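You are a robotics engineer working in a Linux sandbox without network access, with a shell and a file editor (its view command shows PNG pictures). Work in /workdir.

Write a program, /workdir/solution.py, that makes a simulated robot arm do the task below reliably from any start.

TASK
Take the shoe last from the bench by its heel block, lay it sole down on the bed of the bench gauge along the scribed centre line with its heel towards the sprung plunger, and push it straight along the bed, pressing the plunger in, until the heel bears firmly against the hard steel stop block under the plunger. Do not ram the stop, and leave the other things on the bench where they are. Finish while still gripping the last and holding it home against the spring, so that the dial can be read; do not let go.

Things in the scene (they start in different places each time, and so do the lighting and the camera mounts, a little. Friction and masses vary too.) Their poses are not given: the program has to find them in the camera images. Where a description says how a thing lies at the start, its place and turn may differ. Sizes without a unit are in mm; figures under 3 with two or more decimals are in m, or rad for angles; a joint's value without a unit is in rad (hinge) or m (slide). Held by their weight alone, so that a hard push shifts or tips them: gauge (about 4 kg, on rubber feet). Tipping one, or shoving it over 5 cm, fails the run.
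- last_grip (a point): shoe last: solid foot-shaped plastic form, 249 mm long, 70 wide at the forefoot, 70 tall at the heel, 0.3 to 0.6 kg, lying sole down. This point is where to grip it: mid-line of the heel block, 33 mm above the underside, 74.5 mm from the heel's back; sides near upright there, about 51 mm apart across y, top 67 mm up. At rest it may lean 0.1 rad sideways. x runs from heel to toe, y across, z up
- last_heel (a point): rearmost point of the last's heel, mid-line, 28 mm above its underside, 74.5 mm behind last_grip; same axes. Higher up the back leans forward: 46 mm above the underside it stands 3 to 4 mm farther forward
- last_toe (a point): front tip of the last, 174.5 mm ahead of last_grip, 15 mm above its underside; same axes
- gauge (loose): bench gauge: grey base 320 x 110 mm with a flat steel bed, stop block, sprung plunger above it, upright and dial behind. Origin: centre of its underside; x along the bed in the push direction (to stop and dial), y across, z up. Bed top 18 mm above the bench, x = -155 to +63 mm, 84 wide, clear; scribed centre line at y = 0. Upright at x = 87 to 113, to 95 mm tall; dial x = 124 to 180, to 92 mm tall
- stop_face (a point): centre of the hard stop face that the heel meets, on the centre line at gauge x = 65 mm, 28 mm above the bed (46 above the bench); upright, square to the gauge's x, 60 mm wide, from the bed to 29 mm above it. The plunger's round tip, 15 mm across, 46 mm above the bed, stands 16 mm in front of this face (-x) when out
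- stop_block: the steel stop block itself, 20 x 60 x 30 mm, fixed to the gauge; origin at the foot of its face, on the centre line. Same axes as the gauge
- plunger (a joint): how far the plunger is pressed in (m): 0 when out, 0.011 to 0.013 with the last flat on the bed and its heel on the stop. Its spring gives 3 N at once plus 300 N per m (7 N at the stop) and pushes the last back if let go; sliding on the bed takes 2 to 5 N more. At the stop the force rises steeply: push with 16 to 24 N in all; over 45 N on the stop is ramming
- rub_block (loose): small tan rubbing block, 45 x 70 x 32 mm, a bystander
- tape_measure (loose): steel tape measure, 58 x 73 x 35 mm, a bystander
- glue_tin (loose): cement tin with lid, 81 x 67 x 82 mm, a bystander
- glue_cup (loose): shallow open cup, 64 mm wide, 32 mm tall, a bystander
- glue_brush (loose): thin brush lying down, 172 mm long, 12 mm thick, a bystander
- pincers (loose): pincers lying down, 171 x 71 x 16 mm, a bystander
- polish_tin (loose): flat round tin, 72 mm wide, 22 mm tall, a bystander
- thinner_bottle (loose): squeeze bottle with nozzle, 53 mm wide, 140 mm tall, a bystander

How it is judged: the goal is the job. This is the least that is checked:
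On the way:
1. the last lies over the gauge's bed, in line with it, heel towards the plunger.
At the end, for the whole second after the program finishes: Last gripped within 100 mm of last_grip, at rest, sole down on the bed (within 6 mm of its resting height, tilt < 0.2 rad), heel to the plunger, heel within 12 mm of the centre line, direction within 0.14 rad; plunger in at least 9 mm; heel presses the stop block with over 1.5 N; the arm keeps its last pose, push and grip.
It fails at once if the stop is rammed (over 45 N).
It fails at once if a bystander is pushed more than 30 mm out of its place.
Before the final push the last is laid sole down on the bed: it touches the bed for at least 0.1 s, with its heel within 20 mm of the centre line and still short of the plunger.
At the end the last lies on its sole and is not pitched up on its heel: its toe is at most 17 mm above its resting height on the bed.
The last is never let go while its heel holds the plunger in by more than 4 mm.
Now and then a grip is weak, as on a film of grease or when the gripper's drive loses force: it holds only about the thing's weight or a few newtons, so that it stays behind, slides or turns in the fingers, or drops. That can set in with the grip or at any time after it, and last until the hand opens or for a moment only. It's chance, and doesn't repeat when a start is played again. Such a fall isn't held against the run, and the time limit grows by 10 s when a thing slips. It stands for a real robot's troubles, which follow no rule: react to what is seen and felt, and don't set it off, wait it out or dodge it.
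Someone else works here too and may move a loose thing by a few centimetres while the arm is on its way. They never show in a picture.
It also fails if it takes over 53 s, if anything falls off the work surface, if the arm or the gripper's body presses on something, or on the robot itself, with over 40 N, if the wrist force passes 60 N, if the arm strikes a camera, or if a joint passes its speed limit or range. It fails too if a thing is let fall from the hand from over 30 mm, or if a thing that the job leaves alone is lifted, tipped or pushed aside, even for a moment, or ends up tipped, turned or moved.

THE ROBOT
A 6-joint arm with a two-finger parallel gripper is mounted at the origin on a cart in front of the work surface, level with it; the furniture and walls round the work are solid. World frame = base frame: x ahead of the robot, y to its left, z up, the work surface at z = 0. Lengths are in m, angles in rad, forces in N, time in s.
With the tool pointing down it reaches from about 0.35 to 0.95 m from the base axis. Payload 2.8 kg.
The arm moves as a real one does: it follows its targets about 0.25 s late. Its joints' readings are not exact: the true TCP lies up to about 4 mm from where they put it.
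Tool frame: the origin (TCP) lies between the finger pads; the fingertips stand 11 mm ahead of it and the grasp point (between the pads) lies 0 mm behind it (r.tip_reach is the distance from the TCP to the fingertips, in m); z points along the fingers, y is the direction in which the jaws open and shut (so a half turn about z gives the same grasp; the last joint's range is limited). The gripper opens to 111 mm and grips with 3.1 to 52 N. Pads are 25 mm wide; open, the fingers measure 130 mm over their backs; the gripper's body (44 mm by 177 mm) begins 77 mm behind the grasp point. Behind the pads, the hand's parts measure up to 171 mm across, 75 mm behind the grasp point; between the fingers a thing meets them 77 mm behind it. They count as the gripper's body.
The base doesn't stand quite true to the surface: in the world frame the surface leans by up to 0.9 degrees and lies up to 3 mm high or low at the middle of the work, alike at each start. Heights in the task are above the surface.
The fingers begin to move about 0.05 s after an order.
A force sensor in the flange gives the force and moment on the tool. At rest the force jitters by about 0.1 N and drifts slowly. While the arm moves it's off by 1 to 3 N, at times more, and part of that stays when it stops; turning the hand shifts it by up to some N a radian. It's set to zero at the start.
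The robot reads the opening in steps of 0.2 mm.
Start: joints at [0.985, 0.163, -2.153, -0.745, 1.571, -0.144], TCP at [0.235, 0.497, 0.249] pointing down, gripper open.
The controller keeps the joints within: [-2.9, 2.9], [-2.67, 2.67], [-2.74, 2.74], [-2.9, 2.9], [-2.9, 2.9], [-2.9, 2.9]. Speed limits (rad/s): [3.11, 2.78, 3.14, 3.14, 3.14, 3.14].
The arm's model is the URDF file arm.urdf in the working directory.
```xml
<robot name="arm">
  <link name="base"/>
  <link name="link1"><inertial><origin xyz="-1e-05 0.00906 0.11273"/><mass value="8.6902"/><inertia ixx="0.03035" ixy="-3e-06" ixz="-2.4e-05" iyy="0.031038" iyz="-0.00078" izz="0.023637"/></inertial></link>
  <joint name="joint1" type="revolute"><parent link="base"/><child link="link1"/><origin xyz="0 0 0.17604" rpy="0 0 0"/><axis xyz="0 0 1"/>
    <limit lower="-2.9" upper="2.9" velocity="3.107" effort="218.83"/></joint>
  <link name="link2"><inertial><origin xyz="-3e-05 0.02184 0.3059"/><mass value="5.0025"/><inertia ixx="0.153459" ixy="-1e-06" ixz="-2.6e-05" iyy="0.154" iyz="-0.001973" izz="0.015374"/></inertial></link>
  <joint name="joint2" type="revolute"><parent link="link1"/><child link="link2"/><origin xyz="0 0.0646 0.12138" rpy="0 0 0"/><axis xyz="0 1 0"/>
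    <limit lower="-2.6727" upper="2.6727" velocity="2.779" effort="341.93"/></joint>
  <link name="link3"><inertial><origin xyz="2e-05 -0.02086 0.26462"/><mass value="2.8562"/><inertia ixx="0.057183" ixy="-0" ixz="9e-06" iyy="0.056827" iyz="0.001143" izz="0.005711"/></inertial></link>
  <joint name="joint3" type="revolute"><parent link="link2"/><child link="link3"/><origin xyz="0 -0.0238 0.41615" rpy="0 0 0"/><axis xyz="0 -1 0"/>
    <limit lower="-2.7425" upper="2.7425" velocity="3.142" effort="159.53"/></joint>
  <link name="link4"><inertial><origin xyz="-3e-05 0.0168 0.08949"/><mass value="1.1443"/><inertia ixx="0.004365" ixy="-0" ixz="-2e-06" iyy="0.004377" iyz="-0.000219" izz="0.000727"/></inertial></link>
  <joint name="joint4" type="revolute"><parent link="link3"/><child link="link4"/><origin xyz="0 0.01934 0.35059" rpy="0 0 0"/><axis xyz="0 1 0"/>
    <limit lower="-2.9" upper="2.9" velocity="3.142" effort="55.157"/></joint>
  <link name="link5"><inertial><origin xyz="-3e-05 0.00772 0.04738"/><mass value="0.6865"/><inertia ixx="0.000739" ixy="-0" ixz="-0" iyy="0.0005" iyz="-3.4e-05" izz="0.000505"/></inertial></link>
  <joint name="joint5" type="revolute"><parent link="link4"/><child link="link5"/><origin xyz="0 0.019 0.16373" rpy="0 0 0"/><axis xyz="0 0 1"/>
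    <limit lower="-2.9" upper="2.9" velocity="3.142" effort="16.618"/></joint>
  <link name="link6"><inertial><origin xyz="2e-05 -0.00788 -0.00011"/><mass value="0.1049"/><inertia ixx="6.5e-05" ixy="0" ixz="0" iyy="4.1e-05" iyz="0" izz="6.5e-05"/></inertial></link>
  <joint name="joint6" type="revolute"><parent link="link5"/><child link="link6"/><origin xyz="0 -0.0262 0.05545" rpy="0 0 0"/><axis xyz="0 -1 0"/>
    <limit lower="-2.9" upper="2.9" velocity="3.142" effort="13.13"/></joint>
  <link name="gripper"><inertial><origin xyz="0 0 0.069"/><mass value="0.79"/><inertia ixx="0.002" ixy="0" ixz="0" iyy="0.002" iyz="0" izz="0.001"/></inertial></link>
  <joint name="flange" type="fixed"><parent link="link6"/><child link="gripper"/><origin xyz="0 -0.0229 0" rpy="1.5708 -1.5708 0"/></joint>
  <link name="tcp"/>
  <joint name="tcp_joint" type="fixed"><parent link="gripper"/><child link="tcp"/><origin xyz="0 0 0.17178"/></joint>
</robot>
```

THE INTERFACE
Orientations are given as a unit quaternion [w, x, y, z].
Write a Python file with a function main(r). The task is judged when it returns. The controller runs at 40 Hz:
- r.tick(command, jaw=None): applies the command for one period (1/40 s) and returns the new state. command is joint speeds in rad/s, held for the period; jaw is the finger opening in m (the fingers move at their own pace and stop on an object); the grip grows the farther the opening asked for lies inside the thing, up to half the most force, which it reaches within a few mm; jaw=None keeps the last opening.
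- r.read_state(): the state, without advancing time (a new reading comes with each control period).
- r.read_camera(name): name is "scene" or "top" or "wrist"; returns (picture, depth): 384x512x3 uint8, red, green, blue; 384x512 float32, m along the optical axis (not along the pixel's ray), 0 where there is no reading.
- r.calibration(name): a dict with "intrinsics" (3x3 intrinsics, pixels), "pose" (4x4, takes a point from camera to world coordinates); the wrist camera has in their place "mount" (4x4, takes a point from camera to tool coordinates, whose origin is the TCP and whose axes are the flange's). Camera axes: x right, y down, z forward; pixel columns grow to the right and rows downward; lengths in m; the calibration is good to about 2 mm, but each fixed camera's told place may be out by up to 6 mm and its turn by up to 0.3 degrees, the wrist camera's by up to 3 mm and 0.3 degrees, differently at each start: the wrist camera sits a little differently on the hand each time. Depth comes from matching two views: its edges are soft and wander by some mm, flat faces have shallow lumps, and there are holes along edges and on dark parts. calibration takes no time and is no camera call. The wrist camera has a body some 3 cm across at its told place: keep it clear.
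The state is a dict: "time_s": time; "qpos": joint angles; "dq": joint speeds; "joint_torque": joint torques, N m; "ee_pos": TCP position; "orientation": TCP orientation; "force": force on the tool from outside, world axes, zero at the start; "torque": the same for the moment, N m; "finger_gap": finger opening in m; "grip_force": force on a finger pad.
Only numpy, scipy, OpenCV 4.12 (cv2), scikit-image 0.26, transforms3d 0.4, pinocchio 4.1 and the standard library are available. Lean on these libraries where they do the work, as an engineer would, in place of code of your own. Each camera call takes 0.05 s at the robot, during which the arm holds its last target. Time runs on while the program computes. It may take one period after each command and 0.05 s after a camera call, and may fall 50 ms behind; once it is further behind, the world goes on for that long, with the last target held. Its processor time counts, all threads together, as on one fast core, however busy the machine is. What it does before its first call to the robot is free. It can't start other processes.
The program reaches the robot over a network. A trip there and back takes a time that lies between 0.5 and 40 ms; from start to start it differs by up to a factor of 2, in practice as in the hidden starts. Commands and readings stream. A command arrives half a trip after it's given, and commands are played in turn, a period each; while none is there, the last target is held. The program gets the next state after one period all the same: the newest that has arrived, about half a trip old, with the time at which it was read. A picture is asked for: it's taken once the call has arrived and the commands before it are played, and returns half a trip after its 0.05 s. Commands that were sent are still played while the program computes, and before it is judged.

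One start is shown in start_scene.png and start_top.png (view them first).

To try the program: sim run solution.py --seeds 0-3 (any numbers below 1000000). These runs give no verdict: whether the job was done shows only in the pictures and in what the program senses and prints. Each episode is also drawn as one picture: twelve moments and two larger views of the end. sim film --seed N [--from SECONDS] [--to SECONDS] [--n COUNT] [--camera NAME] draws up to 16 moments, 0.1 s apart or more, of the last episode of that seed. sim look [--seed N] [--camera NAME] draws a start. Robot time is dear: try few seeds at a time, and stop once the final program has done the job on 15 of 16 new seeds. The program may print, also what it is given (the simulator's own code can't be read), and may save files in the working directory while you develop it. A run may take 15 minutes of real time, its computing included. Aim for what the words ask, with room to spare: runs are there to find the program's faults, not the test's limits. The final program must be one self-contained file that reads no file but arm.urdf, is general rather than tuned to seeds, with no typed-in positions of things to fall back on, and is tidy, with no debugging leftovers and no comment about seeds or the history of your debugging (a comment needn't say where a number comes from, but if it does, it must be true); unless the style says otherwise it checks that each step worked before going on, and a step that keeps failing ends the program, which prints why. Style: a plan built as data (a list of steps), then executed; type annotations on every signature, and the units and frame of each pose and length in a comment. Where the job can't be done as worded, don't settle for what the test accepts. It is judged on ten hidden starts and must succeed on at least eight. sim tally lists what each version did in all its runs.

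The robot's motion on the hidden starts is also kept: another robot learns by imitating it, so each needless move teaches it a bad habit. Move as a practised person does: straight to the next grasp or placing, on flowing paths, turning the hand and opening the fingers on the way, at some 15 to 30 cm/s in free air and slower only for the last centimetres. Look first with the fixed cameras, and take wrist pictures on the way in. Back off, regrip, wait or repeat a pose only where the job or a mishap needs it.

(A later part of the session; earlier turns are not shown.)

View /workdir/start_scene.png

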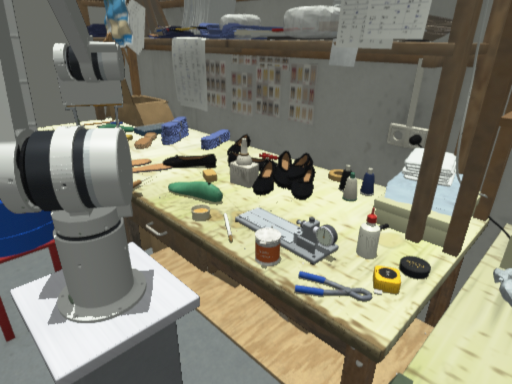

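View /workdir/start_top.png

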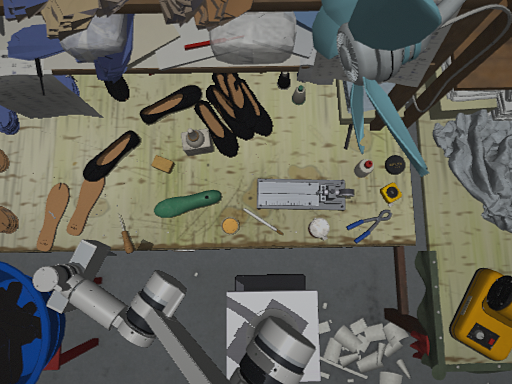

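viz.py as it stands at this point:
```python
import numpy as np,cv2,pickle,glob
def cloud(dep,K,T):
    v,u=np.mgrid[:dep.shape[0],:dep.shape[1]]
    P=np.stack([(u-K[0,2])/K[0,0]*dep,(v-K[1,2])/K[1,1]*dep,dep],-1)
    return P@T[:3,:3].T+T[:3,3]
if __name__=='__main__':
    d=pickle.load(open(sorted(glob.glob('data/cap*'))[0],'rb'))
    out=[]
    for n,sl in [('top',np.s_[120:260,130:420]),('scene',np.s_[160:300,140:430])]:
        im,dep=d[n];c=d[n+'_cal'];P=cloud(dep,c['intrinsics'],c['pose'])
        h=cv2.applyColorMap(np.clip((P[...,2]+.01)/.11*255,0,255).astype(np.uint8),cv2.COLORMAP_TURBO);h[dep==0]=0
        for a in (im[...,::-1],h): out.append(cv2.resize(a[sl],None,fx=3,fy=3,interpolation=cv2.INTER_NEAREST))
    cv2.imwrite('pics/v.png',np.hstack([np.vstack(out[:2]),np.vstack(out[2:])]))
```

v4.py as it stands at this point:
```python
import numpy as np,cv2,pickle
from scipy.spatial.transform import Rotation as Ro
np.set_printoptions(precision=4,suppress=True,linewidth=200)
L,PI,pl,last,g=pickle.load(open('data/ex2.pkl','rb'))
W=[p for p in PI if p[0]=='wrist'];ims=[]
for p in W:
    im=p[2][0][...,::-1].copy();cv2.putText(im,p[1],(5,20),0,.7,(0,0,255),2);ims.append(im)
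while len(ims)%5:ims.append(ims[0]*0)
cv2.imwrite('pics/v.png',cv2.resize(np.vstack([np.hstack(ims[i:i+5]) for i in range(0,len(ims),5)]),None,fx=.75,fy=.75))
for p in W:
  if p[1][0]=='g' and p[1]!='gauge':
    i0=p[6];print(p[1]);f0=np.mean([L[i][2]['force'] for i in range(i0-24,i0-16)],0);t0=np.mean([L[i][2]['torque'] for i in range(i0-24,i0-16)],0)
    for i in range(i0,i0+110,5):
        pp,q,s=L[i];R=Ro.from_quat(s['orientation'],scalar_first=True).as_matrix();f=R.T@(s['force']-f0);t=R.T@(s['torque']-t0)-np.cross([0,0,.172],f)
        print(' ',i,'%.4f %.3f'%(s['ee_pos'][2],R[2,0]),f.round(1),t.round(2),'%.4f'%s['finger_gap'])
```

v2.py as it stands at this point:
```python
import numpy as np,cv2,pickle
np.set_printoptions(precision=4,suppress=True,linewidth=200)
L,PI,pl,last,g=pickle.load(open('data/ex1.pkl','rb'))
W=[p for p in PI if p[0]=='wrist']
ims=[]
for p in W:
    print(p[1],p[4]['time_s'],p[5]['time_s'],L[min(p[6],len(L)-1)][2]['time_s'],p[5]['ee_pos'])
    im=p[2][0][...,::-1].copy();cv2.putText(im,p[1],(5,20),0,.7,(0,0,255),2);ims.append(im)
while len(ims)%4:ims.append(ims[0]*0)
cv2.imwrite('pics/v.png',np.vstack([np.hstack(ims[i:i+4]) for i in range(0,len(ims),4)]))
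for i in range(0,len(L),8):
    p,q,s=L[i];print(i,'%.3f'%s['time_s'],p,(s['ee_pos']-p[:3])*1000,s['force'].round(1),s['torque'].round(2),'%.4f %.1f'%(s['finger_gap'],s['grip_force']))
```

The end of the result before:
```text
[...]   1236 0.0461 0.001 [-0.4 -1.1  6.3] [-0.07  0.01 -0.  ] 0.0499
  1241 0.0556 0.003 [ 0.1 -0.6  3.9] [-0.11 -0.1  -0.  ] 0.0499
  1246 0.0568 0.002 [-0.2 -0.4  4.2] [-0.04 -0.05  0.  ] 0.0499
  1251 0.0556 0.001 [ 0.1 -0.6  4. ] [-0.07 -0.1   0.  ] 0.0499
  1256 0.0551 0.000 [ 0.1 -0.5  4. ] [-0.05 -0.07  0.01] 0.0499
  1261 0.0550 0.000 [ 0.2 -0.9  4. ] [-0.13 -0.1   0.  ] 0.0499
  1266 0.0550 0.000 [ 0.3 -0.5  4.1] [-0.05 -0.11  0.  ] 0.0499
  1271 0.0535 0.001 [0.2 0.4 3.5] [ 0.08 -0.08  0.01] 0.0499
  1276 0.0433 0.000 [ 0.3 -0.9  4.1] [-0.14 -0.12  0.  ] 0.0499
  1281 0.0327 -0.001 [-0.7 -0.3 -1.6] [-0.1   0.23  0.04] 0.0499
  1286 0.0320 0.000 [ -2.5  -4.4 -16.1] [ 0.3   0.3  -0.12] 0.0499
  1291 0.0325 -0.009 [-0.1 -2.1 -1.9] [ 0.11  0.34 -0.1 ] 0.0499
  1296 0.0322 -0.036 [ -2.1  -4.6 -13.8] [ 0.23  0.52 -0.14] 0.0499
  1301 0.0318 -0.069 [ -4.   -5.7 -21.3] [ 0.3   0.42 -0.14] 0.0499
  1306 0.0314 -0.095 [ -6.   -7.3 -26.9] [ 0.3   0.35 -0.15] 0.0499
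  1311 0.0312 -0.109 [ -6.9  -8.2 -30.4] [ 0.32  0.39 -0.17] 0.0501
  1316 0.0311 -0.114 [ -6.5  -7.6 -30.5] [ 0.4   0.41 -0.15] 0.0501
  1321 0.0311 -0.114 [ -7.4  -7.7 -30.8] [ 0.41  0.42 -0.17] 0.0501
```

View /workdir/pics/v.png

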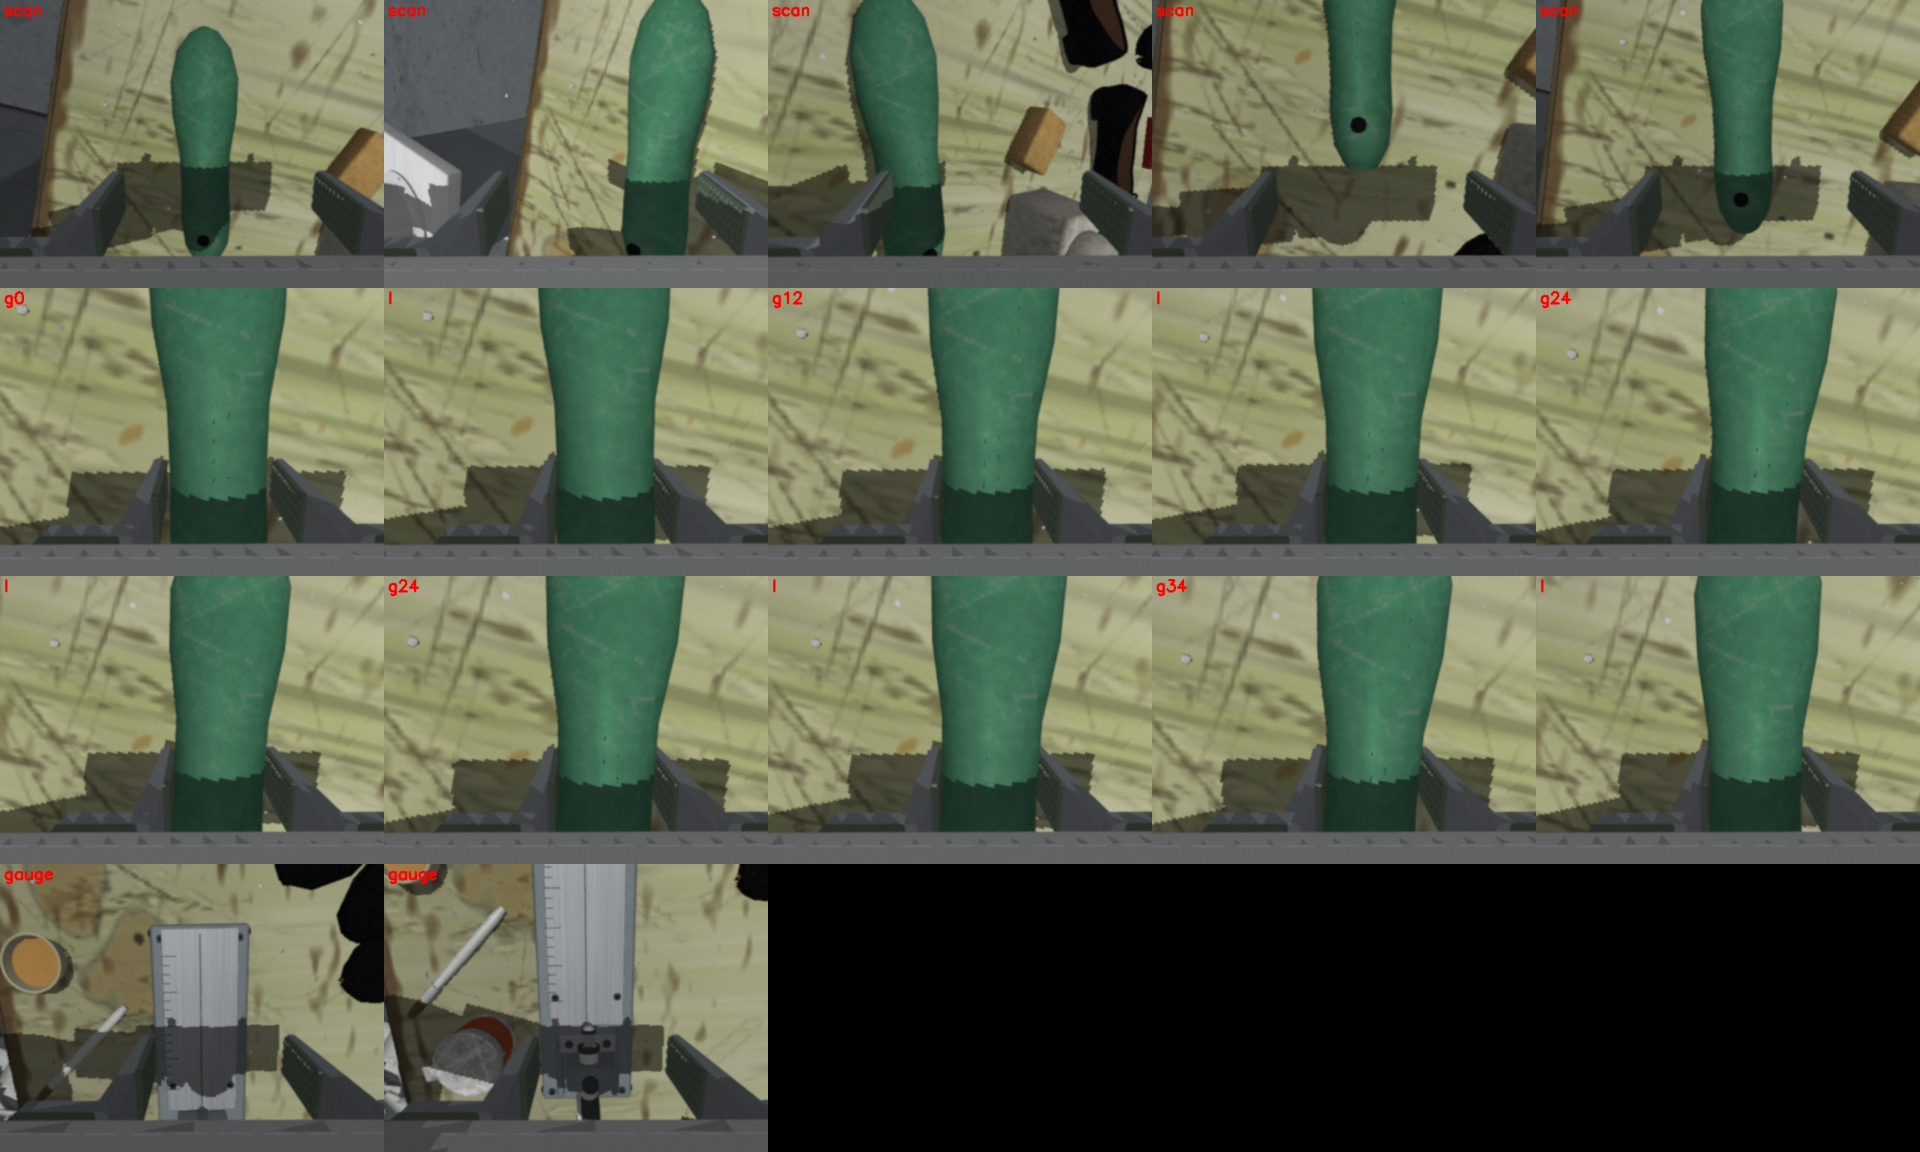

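```bash
cd /workdir; cat > v5.py <<'E'
import numpy as np,cv2,pickle
from viz import cloud
from scipy.spatial.transform import Rotation as Ro
np.set_printoptions(precision=4,suppress=True,linewidth=200)
L,PI,pl,last,g=pickle.load(open('data/ex2.pkl','rb'))
W=[p for p in PI if p[0]=='wrist']
def Tt(s):
    T=np.eye(4);T[:3,:3]=Ro.from_quat(s['orientation'],scalar_first=True).as_matrix();T[:3,3]=s['ee_pos'];return T
def pts(p):
    im,dep=p[2];P=cloud(dep,p[3]['intrinsics'],Tt(p[5])@p[3]['mount'])
    k=(dep>.14)&(abs(P[...,2])<.012)&(P[...,0]>.38);Q=P[k][::20];A=np.c_[Q[:,:2],np.ones(len(Q))];c=np.array([0,0,np.median(Q[:,2])])
    for t in(.006,.003,.002):
        j=abs(A@c-Q[:,2])<t;c=np.linalg.lstsq(A[j],Q[j,2],rcond=None)[0]
    print(c,c@[*p[5]['ee_pos'][:2],1],np.std((A@c-Q[:,2])[j]))
    P[...,2]-=P[...,:2]@c[:2]+c[2]
    hsv=cv2.cvtColor(im,cv2.COLOR_RGB2HSV);m=(hsv[...,0]>60)&(hsv[...,0]<90)&(hsv[...,1]>70)&(dep>0)
    return P,m,im,dep
if __name__=='__main__':
  C=[]
  for p in W[:5]:
    P,m,_,dep=pts(p);m=cv2.erode(cv2.morphologyEx(m.astype(np.uint8),cv2.MORPH_CLOSE,np.ones((3,3))),np.ones((5,5)))>0;Q=P[m&(dep>0)];Q[:,:2]-=last[:2];C.append(Q@Ro.from_euler('z',last[2]).as_matrix())
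  pickle.dump(C,open('data/scan.pkl','wb'))
  col=[(255,255,255),(0,0,255),(0,255,0),(255,128,0),(0,255,255)]
  im=np.zeros((1400,1600,3),np.uint8)
  for k,x in enumerate(np.arange(-.06,.17,.02)):
    ox,oy=200+400*(k%4),300+310*(k//4)
    for Q,c in zip(C,col):
        S=Q[abs(Q[:,0]-x)<.002];im[np.clip(oy-S[:,2]*4000,0,1399).astype(int),np.clip(ox+S[:,1]*4000,0,1599).astype(int)]=c
    im[oy,ox-160:ox+160]=128;im[oy-290:oy,ox]=128;cv2.putText(im,'%d'%round(x*1000),(ox-180,oy-250),0,.7,(0,0,255),2)
  for Q,c in zip(C,col):
    S=Q[abs(Q[:,1]+.002)<.004];im[np.clip(1300-S[:,2]*3000,0,1399).astype(int),(260+S[:,0]*3000).astype(int)]=c
    im[np.clip(1200-Q[:,1]*3000,0,1399).astype(int),np.clip(1060+Q[:,0]*3000,0,1599).astype(int)]=c
  im[1000:,260]=im[1000:,1060]=im[1300,:800]=im[1200,800:]=128
  cv2.imwrite('pics/v.png',im)
  out=[]
  for p in W[-2:]:
    P,m,I,dep=pts(p);k=dep>.17;Q=P[k];Q[:,:2]-=g[:2];Q=Q@Ro.from_euler('z',g[2]).as_matrix()
    a=np.zeros((360,900,3),np.uint8);b=a.copy();c=a.copy();i=np.clip(180-Q[:,1]*2000,0,359).astype(int);j=np.clip(450+Q[:,0]*2000,0,899).astype(int)
    a[i,j]=I[k][:,::-1];b[i,j]=cv2.applyColorMap(np.clip(Q[:,2]/.03*255,0,255).astype(np.uint8),cv2.COLORMAP_TURBO)[:,0]
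    s=(abs(Q[:,0]+.08)<.01);c[np.clip(350-Q[s,2]*6000,0,359).astype(int),np.clip(450+Q[s,1]*6000,0,899).astype(int)]=255
    s=(abs(Q[:,1])<.005);c[np.clip(200-Q[s,2]*2000,0,359).astype(int),np.clip(450+Q[s,0]*2000,0,899).astype(int)]=(0,255,0)
    out.append(np.vstack([cv2.dilate(a,np.ones((2,2))),cv2.dilate(b,np.ones((2,2))),c]))
  cv2.imwrite('pics/v2.png',np.hstack(out))
E
python v5.py
```

View /workdir/pics/v.png

View /workdir/pics/v2.png

```text
[-0.0055 -0.0037  0.006 ] 0.002074072045450054 0.0007361165743087259
[-0.0078 -0.0008  0.0057] 0.0016760915539287512 0.0007424923803495174
[-0.0057 -0.0054  0.007 ] 0.0023927937315020064 0.000711310523147506
[-0.0065 -0.0043  0.0065] 0.0021493187301059626 0.0006987541783354549
[-0.0062 -0.0041  0.0064] 0.0021429005304930233 0.0006909784468670149
[-0.0096 -0.004   0.0061] 0.0007963301251072323 0.0007429154777476795
[-0.0097 -0.0047  0.006 ] 0.001154082894865154 0.0007597972455923626
```

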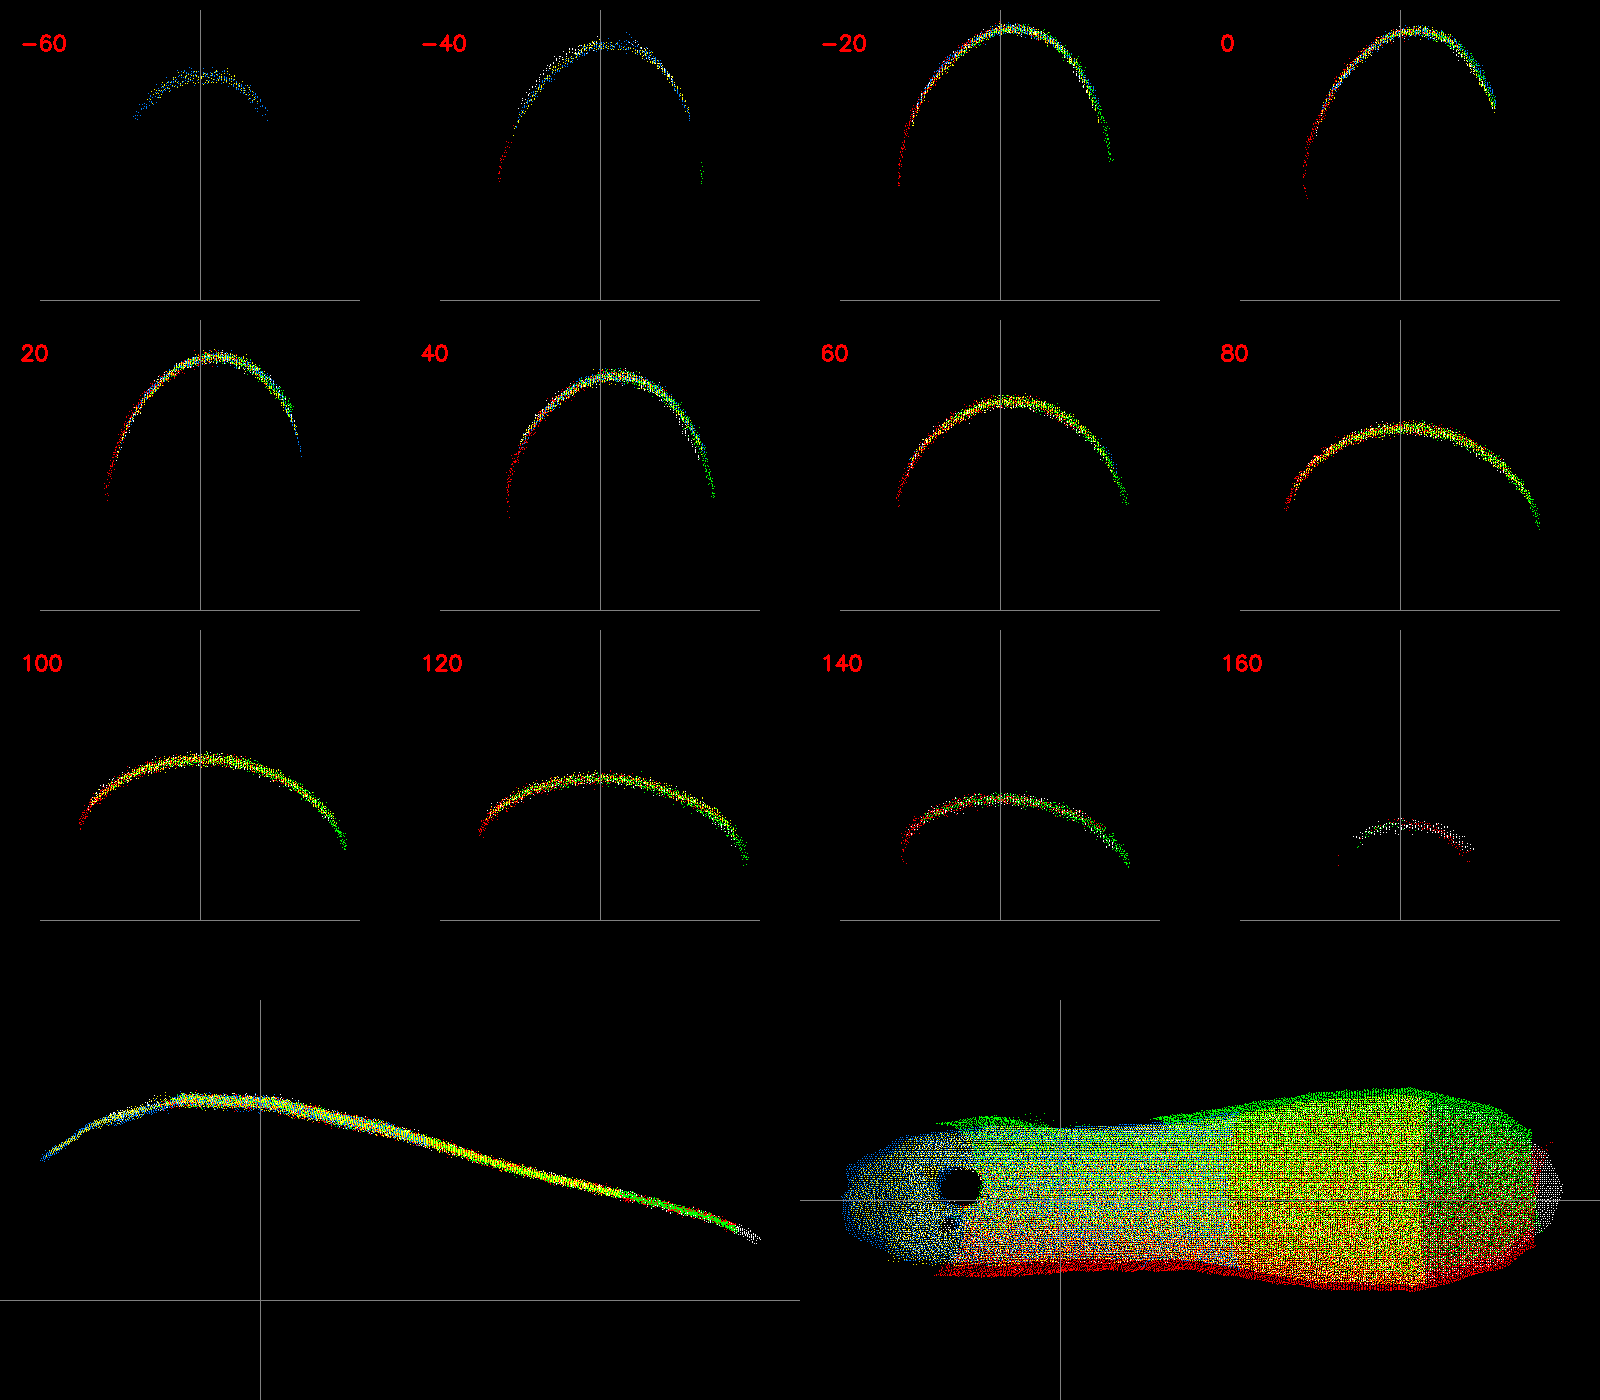

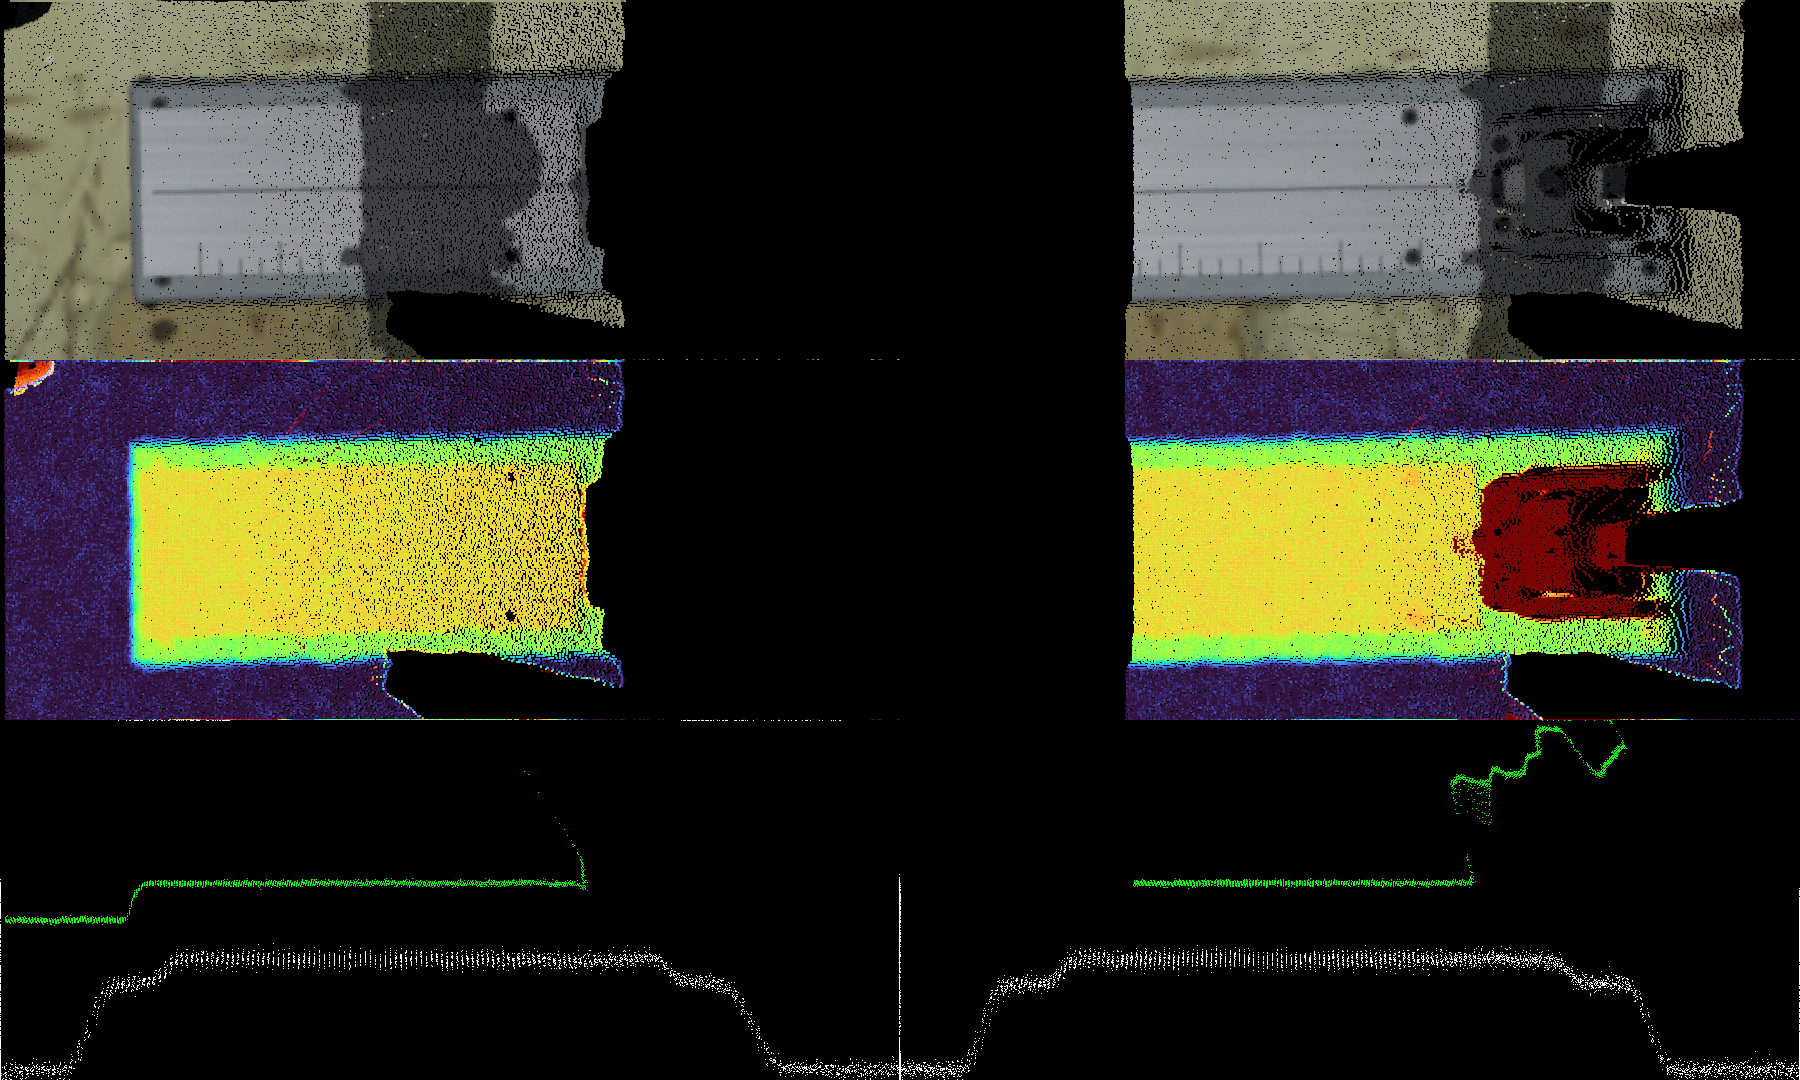

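```bash
cd /workdir; cat > fit.py <<'E'
import numpy as np,pickle
from scipy.optimize import least_squares
from scipy.spatial.transform import Rotation as Ro
np.set_printoptions(precision=4,suppress=True,linewidth=200)
C=pickle.load(open('data/scan.pkl','rb'));Q=np.vstack(C);rng=np.random.default_rng(0)
print(np.percentile(Q[:,0],[0.01,.1,99.9,99.99]))
Q=Q[rng.choice(len(Q),15000,replace=False)]
X=np.array([-72,-65,-55,-40,-25,0,20,40,60,80,100,120,140,155,168])/1e3;n=len(X)
def res(p,sym):
    P=(Q-[0,p[0],.033])@Ro.from_euler('xz',[p[1],p[2]]).as_matrix()+[0,0,.033]
    a,top,zc,yc=[np.interp(P[:,0],X,p[3+i*n:3+(i+1)*n]) for i in range(4)]
    if sym: yc=0*yc
    b=top-zc;y=P[:,1]-yc;z=P[:,2]-zc;r=np.hypot(y/a,z/b)
    d=(r-1)*r/np.hypot(y/a**2,z/b**2)
    T=p[3+n:3+2*n];Z=p[3+2*n:3+3*n]
    return np.r_[d,p[3+3*n:]*.3,np.diff(Z,2)*1,(Z-T/2)*.5]
p0=np.r_[0,0,0,np.interp(X,[-.072,-.04,.04,.11,.168],[.012,.025,.025,.034,.014]),(t:=np.interp(X,[-.072,-.03,0,.168],[.045,.068,.067,.02])),t/2,np.zeros(n)]
for sym in (1,0):
    s=least_squares(res,p0,args=(sym,),loss='soft_l1',f_scale=.001,x_scale=.01);print(s.x[:3],np.std(res(s.x,sym)));print((np.c_[X,s.x[3:].reshape(4,n).T]*1000).round(1))
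E
python fit.py
```

```text
[-0.072  -0.0693  0.163   0.1665]
[ 0.0019 -0.1131  0.0291] 0.0006521132665630094
[[-72.   15.8  48.3  26.    0. ]
 [-65.   20.7  52.9  26.2   0. ]
 [-55.   22.5  59.3  25.9   0. ]
 [-40.   25.3  64.2  24.8   0. ]
 [-25.   27.3  68.   23.4   0. ]
 [  0.   25.9  67.5  21.7   0. ]
 [ 20.   25.9  63.4  20.2   0. ]
 [ 40.   26.7  58.5  18.3   0. ]
 [ 60.   29.9  52.2  16.3   0. ]
 [ 80.   33.4  45.1  14.6   0. ]
 [100.   35.   39.8  13.3   0. ]
 [120.   35.1  35.   12.2   0. ]
 [140.   29.7  29.9  11.2   0. ]
 [155.   24.2  25.4  10.    0. ]
 [168.   10.   20.    9.    0. ]]
[ 0.0017 -0.1211  0.0249] 0.0006480737482872567
[[-72.   16.7  48.4  25.8   0.7]
 [-65.   20.9  52.9  26.2   0.3]
 [-55.   22.4  59.3  26.2  -0.1]
 [-40.   25.1  64.2  25.4  -0. ]
 [-25.   27.1  68.   24.2   0.1]
 [  0.   25.5  67.5  22.7  -0.2]
 [ 20.   25.7  63.4  21.    0.3]
 [ 40.   26.5  58.5  18.8   0.2]
 [ 60.   29.9  52.2  16.5   0.8]
 [ 80.   33.4  45.2  14.6   0.7]
 [100.   35.1  39.9  13.3   0.9]
 [120.   35.2  35.   12.3   1. ]
 [140.   29.6  30.   11.2   1. ]
 [155.   24.1  25.5  10.1   0.7]
 [168.    8.6  20.1   9.1  -0.8]]
```

```bash
cd /workdir; cat > icp.py <<'E'
import numpy as np,cv2,pickle,time
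from scipy.spatial import cKDTree
from scipy.spatial.transform import Rotation as Ro
from viz import cloud
np.set_printoptions(precision=3,suppress=True,linewidth=200)
SEC=np.array([[-74.5,4,34,28],[-71,15.5,47.5,26],[-64,20.7,52.9,26],[-54,22.5,59.3,26],[-40,25.2,64.2,25],[-25,27,68,24],[0,25.7,67.5,22],[20,25.7,63.4,21],[40,26.6,58.5,19],[60,29.9,52.2,16.5],[80,33.4,45.1,14.5],[100,35,39.8,13.5],[120,35.1,35,12],[140,29.7,29.9,11],[155,24.2,25.4,10],[168,12,20,10],[174.5,3,16,13]])/1e3
x=np.linspace(SEC[0,0],SEC[-1,0],167);a,t,z=[np.interp(x,SEC[:,0],SEC[:,i])[:,None] for i in(1,2,3)];ph=np.linspace(-.15,np.pi+.15,60)
G=np.stack([x[:,None]+0*ph,a*np.cos(ph),z+(t-z)*np.sin(ph)-.033],-1);N=np.cross(np.gradient(G,axis=1),np.gradient(G,axis=0));N/=np.linalg.norm(N,axis=-1,keepdims=True);G=G.reshape(-1,3);N=N.reshape(-1,3);TR=cKDTree(G)
def icp(Q,T):
    T=T.copy()
    for k in range(15):
        P=(Q-T[:3,3])@T[:3,:3];d,i=TR.query(P);e=((P-G[i])*N[i]).sum(1);w=1/(1+(d/max(.002,2*np.median(d)))**2)
        J=np.c_[N[i],np.cross(P,N[i])];dx=np.linalg.solve((J.T*w)@J+np.diag([1e-2]*3+[1e-5]*3),(J.T*w)@e)
        D=np.eye(4);D[:3,:3]=Ro.from_rotvec(dx[3:]).as_matrix();D[:3,3]=dx[:3];T=T@D
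    return T,np.median(d)
if __name__=='__main__':
  for f in('ex1','ex2'):
    L,PI,pl,last,g=pickle.load(open(f'data/{f}.pkl','rb'))
    for p in PI:
        if p[0]!='wrist' or p[1] in('gauge',):continue
        im,dep=p[2];P=cloud(dep,p[3]['intrinsics'],np.diag([1,-1,-1,1])@p[3]['mount'])
        hsv=cv2.cvtColor(im,cv2.COLOR_RGB2HSV);m=(hsv[...,0]>60)&(hsv[...,0]<90)&(hsv[...,1]>70)
        m=(cv2.erode(m.astype(np.uint8),np.ones((9,9)))>0)&(dep>0);Q=P[m];Q=Q[::len(Q)//500]
        T=np.eye(4);T[2,3]=min(0,.035-p[5]['ee_pos'][2]) if p[1] in('scan','above','low') else 0
        t=time.time();T,e=icp(Q,T);print(p[1],T[:3,3]*1e3,Ro.from_matrix(T[:3,:3]).as_euler('xyz'),'%.2f'%(e*1e3),'%.3f'%(time.time()-t),p[5]['finger_gap'])
E
OMP_NUM_THREADS=1 python icp.py
```

```text
mov [   3.549 -250.475 -189.826] [1.544 0.313 0.551] 67.93 0.021 0.11097900000000001
mov [ -93.817 -217.678  -88.834] [ 1.354  0.001 -0.448] 202.84 0.029 0.11097900000000001
above [  -0.513    2.446 -105.536] [-0.106  0.002  0.033] 0.82 0.007 0.11097900000000001
mov [ 31.043  20.092 -74.121] [ 1.718 -0.135  1.464] 335.11 0.022 0.11097900000000001
low [ -0.005   2.83  -46.259] [-0.107  0.     0.032] 0.79 0.008 0.11097900000000001
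at [ 1.148  2.099 -0.875] [-0.106  0.002  0.031] 0.79 0.007 0.11097900000000001
closed [ 1.507  0.618 -0.329] [-0.104  0.002  0.039] 0.83 0.007 0.051300000000000005
lift [59.22  99.295 63.518] [-1.172  0.706  0.296] 12.45 0.028 0.050958
mov [ 13.494 241.596 306.781] [ 0.148  0.233 -1.839] 160.40 0.027 0.050958
mov [ 361.044  -75.578 -222.65 ] [2.15  0.138 1.877] 190.06 0.030 0.050958
mov [-218.546  130.663 -108.371] [-0.814 -0.375 -0.814] 90.09 0.028 0.050958
over [-72.979 106.908 -77.631] [ 0.8   -0.761 -1.154] 48.64 0.026 0.050958
over2 [ 2.238  0.573 -3.608] [-0.117  0.254  0.012] 0.77 0.009 0.050958
laid [ 1.888  0.877 -1.107] [-0.136 -0.011  0.013] 0.81 0.007 0.050787000000000006
home [ 1.467  0.658 -1.157] [-0.149 -0.006  0.017] 0.82 0.007 0.050787000000000006
scan [ -61.893    1.993 -135.13 ] [-0.109  0.001  0.032] 0.86 0.009 0.11097900000000001
scan [-39.784 -52.027 -80.987] [-0.706  0.017  0.026] 0.87 0.013 0.11097900000000001
scan [ -0.441  53.359 -80.572] [1.659 0.284 0.024] 1.91 0.014 0.11097900000000001
scan [ 59.022   2.222 -94.771] [-0.111 -0.001  0.033] 0.82 0.008 0.11097900000000001
scan [ -0.203   2.925 -95.787] [-0.105  0.001  0.03 ] 0.81 0.007 0.11097900000000001
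g0 [0.721 1.952 8.826] [-0.108  0.003  0.031] 0.82 0.007 0.054891
l [0.543 0.155 8.531] [-0.1    0.064  0.031] 0.82 0.006 0.051471
g12 [-9.063 -0.011  0.465] [-0.143  0.004  0.014] 0.81 0.007 0.050445000000000004
l [-9.093  0.342  0.36 ] [-0.124  0.013  0.003] 0.84 0.006 0.050445000000000004
g24 [-15.891   0.747  -0.384] [-0.121  0.004 -0.043] 0.82 0.007 0.051471
l [-16.459   0.94    1.566] [-0.168  0.138 -0.031] 0.80 0.008 0.050958
g24 [-14.491   0.372   9.29 ] [-0.116  0.004 -0.015] 0.83 0.007 0.050787000000000006
l [-14.89    0.829   9.831] [-0.11   0.043 -0.025] 0.79 0.007 0.050787000000000006
g34 [-21.247   0.977   5.215] [-0.112  0.003 -0.03 ] 0.81 0.006 0.051300000000000005
l [-22.122   0.747   4.292] [-0.218  0.059  0.032] 0.82 0.007 0.049932000000000004
```

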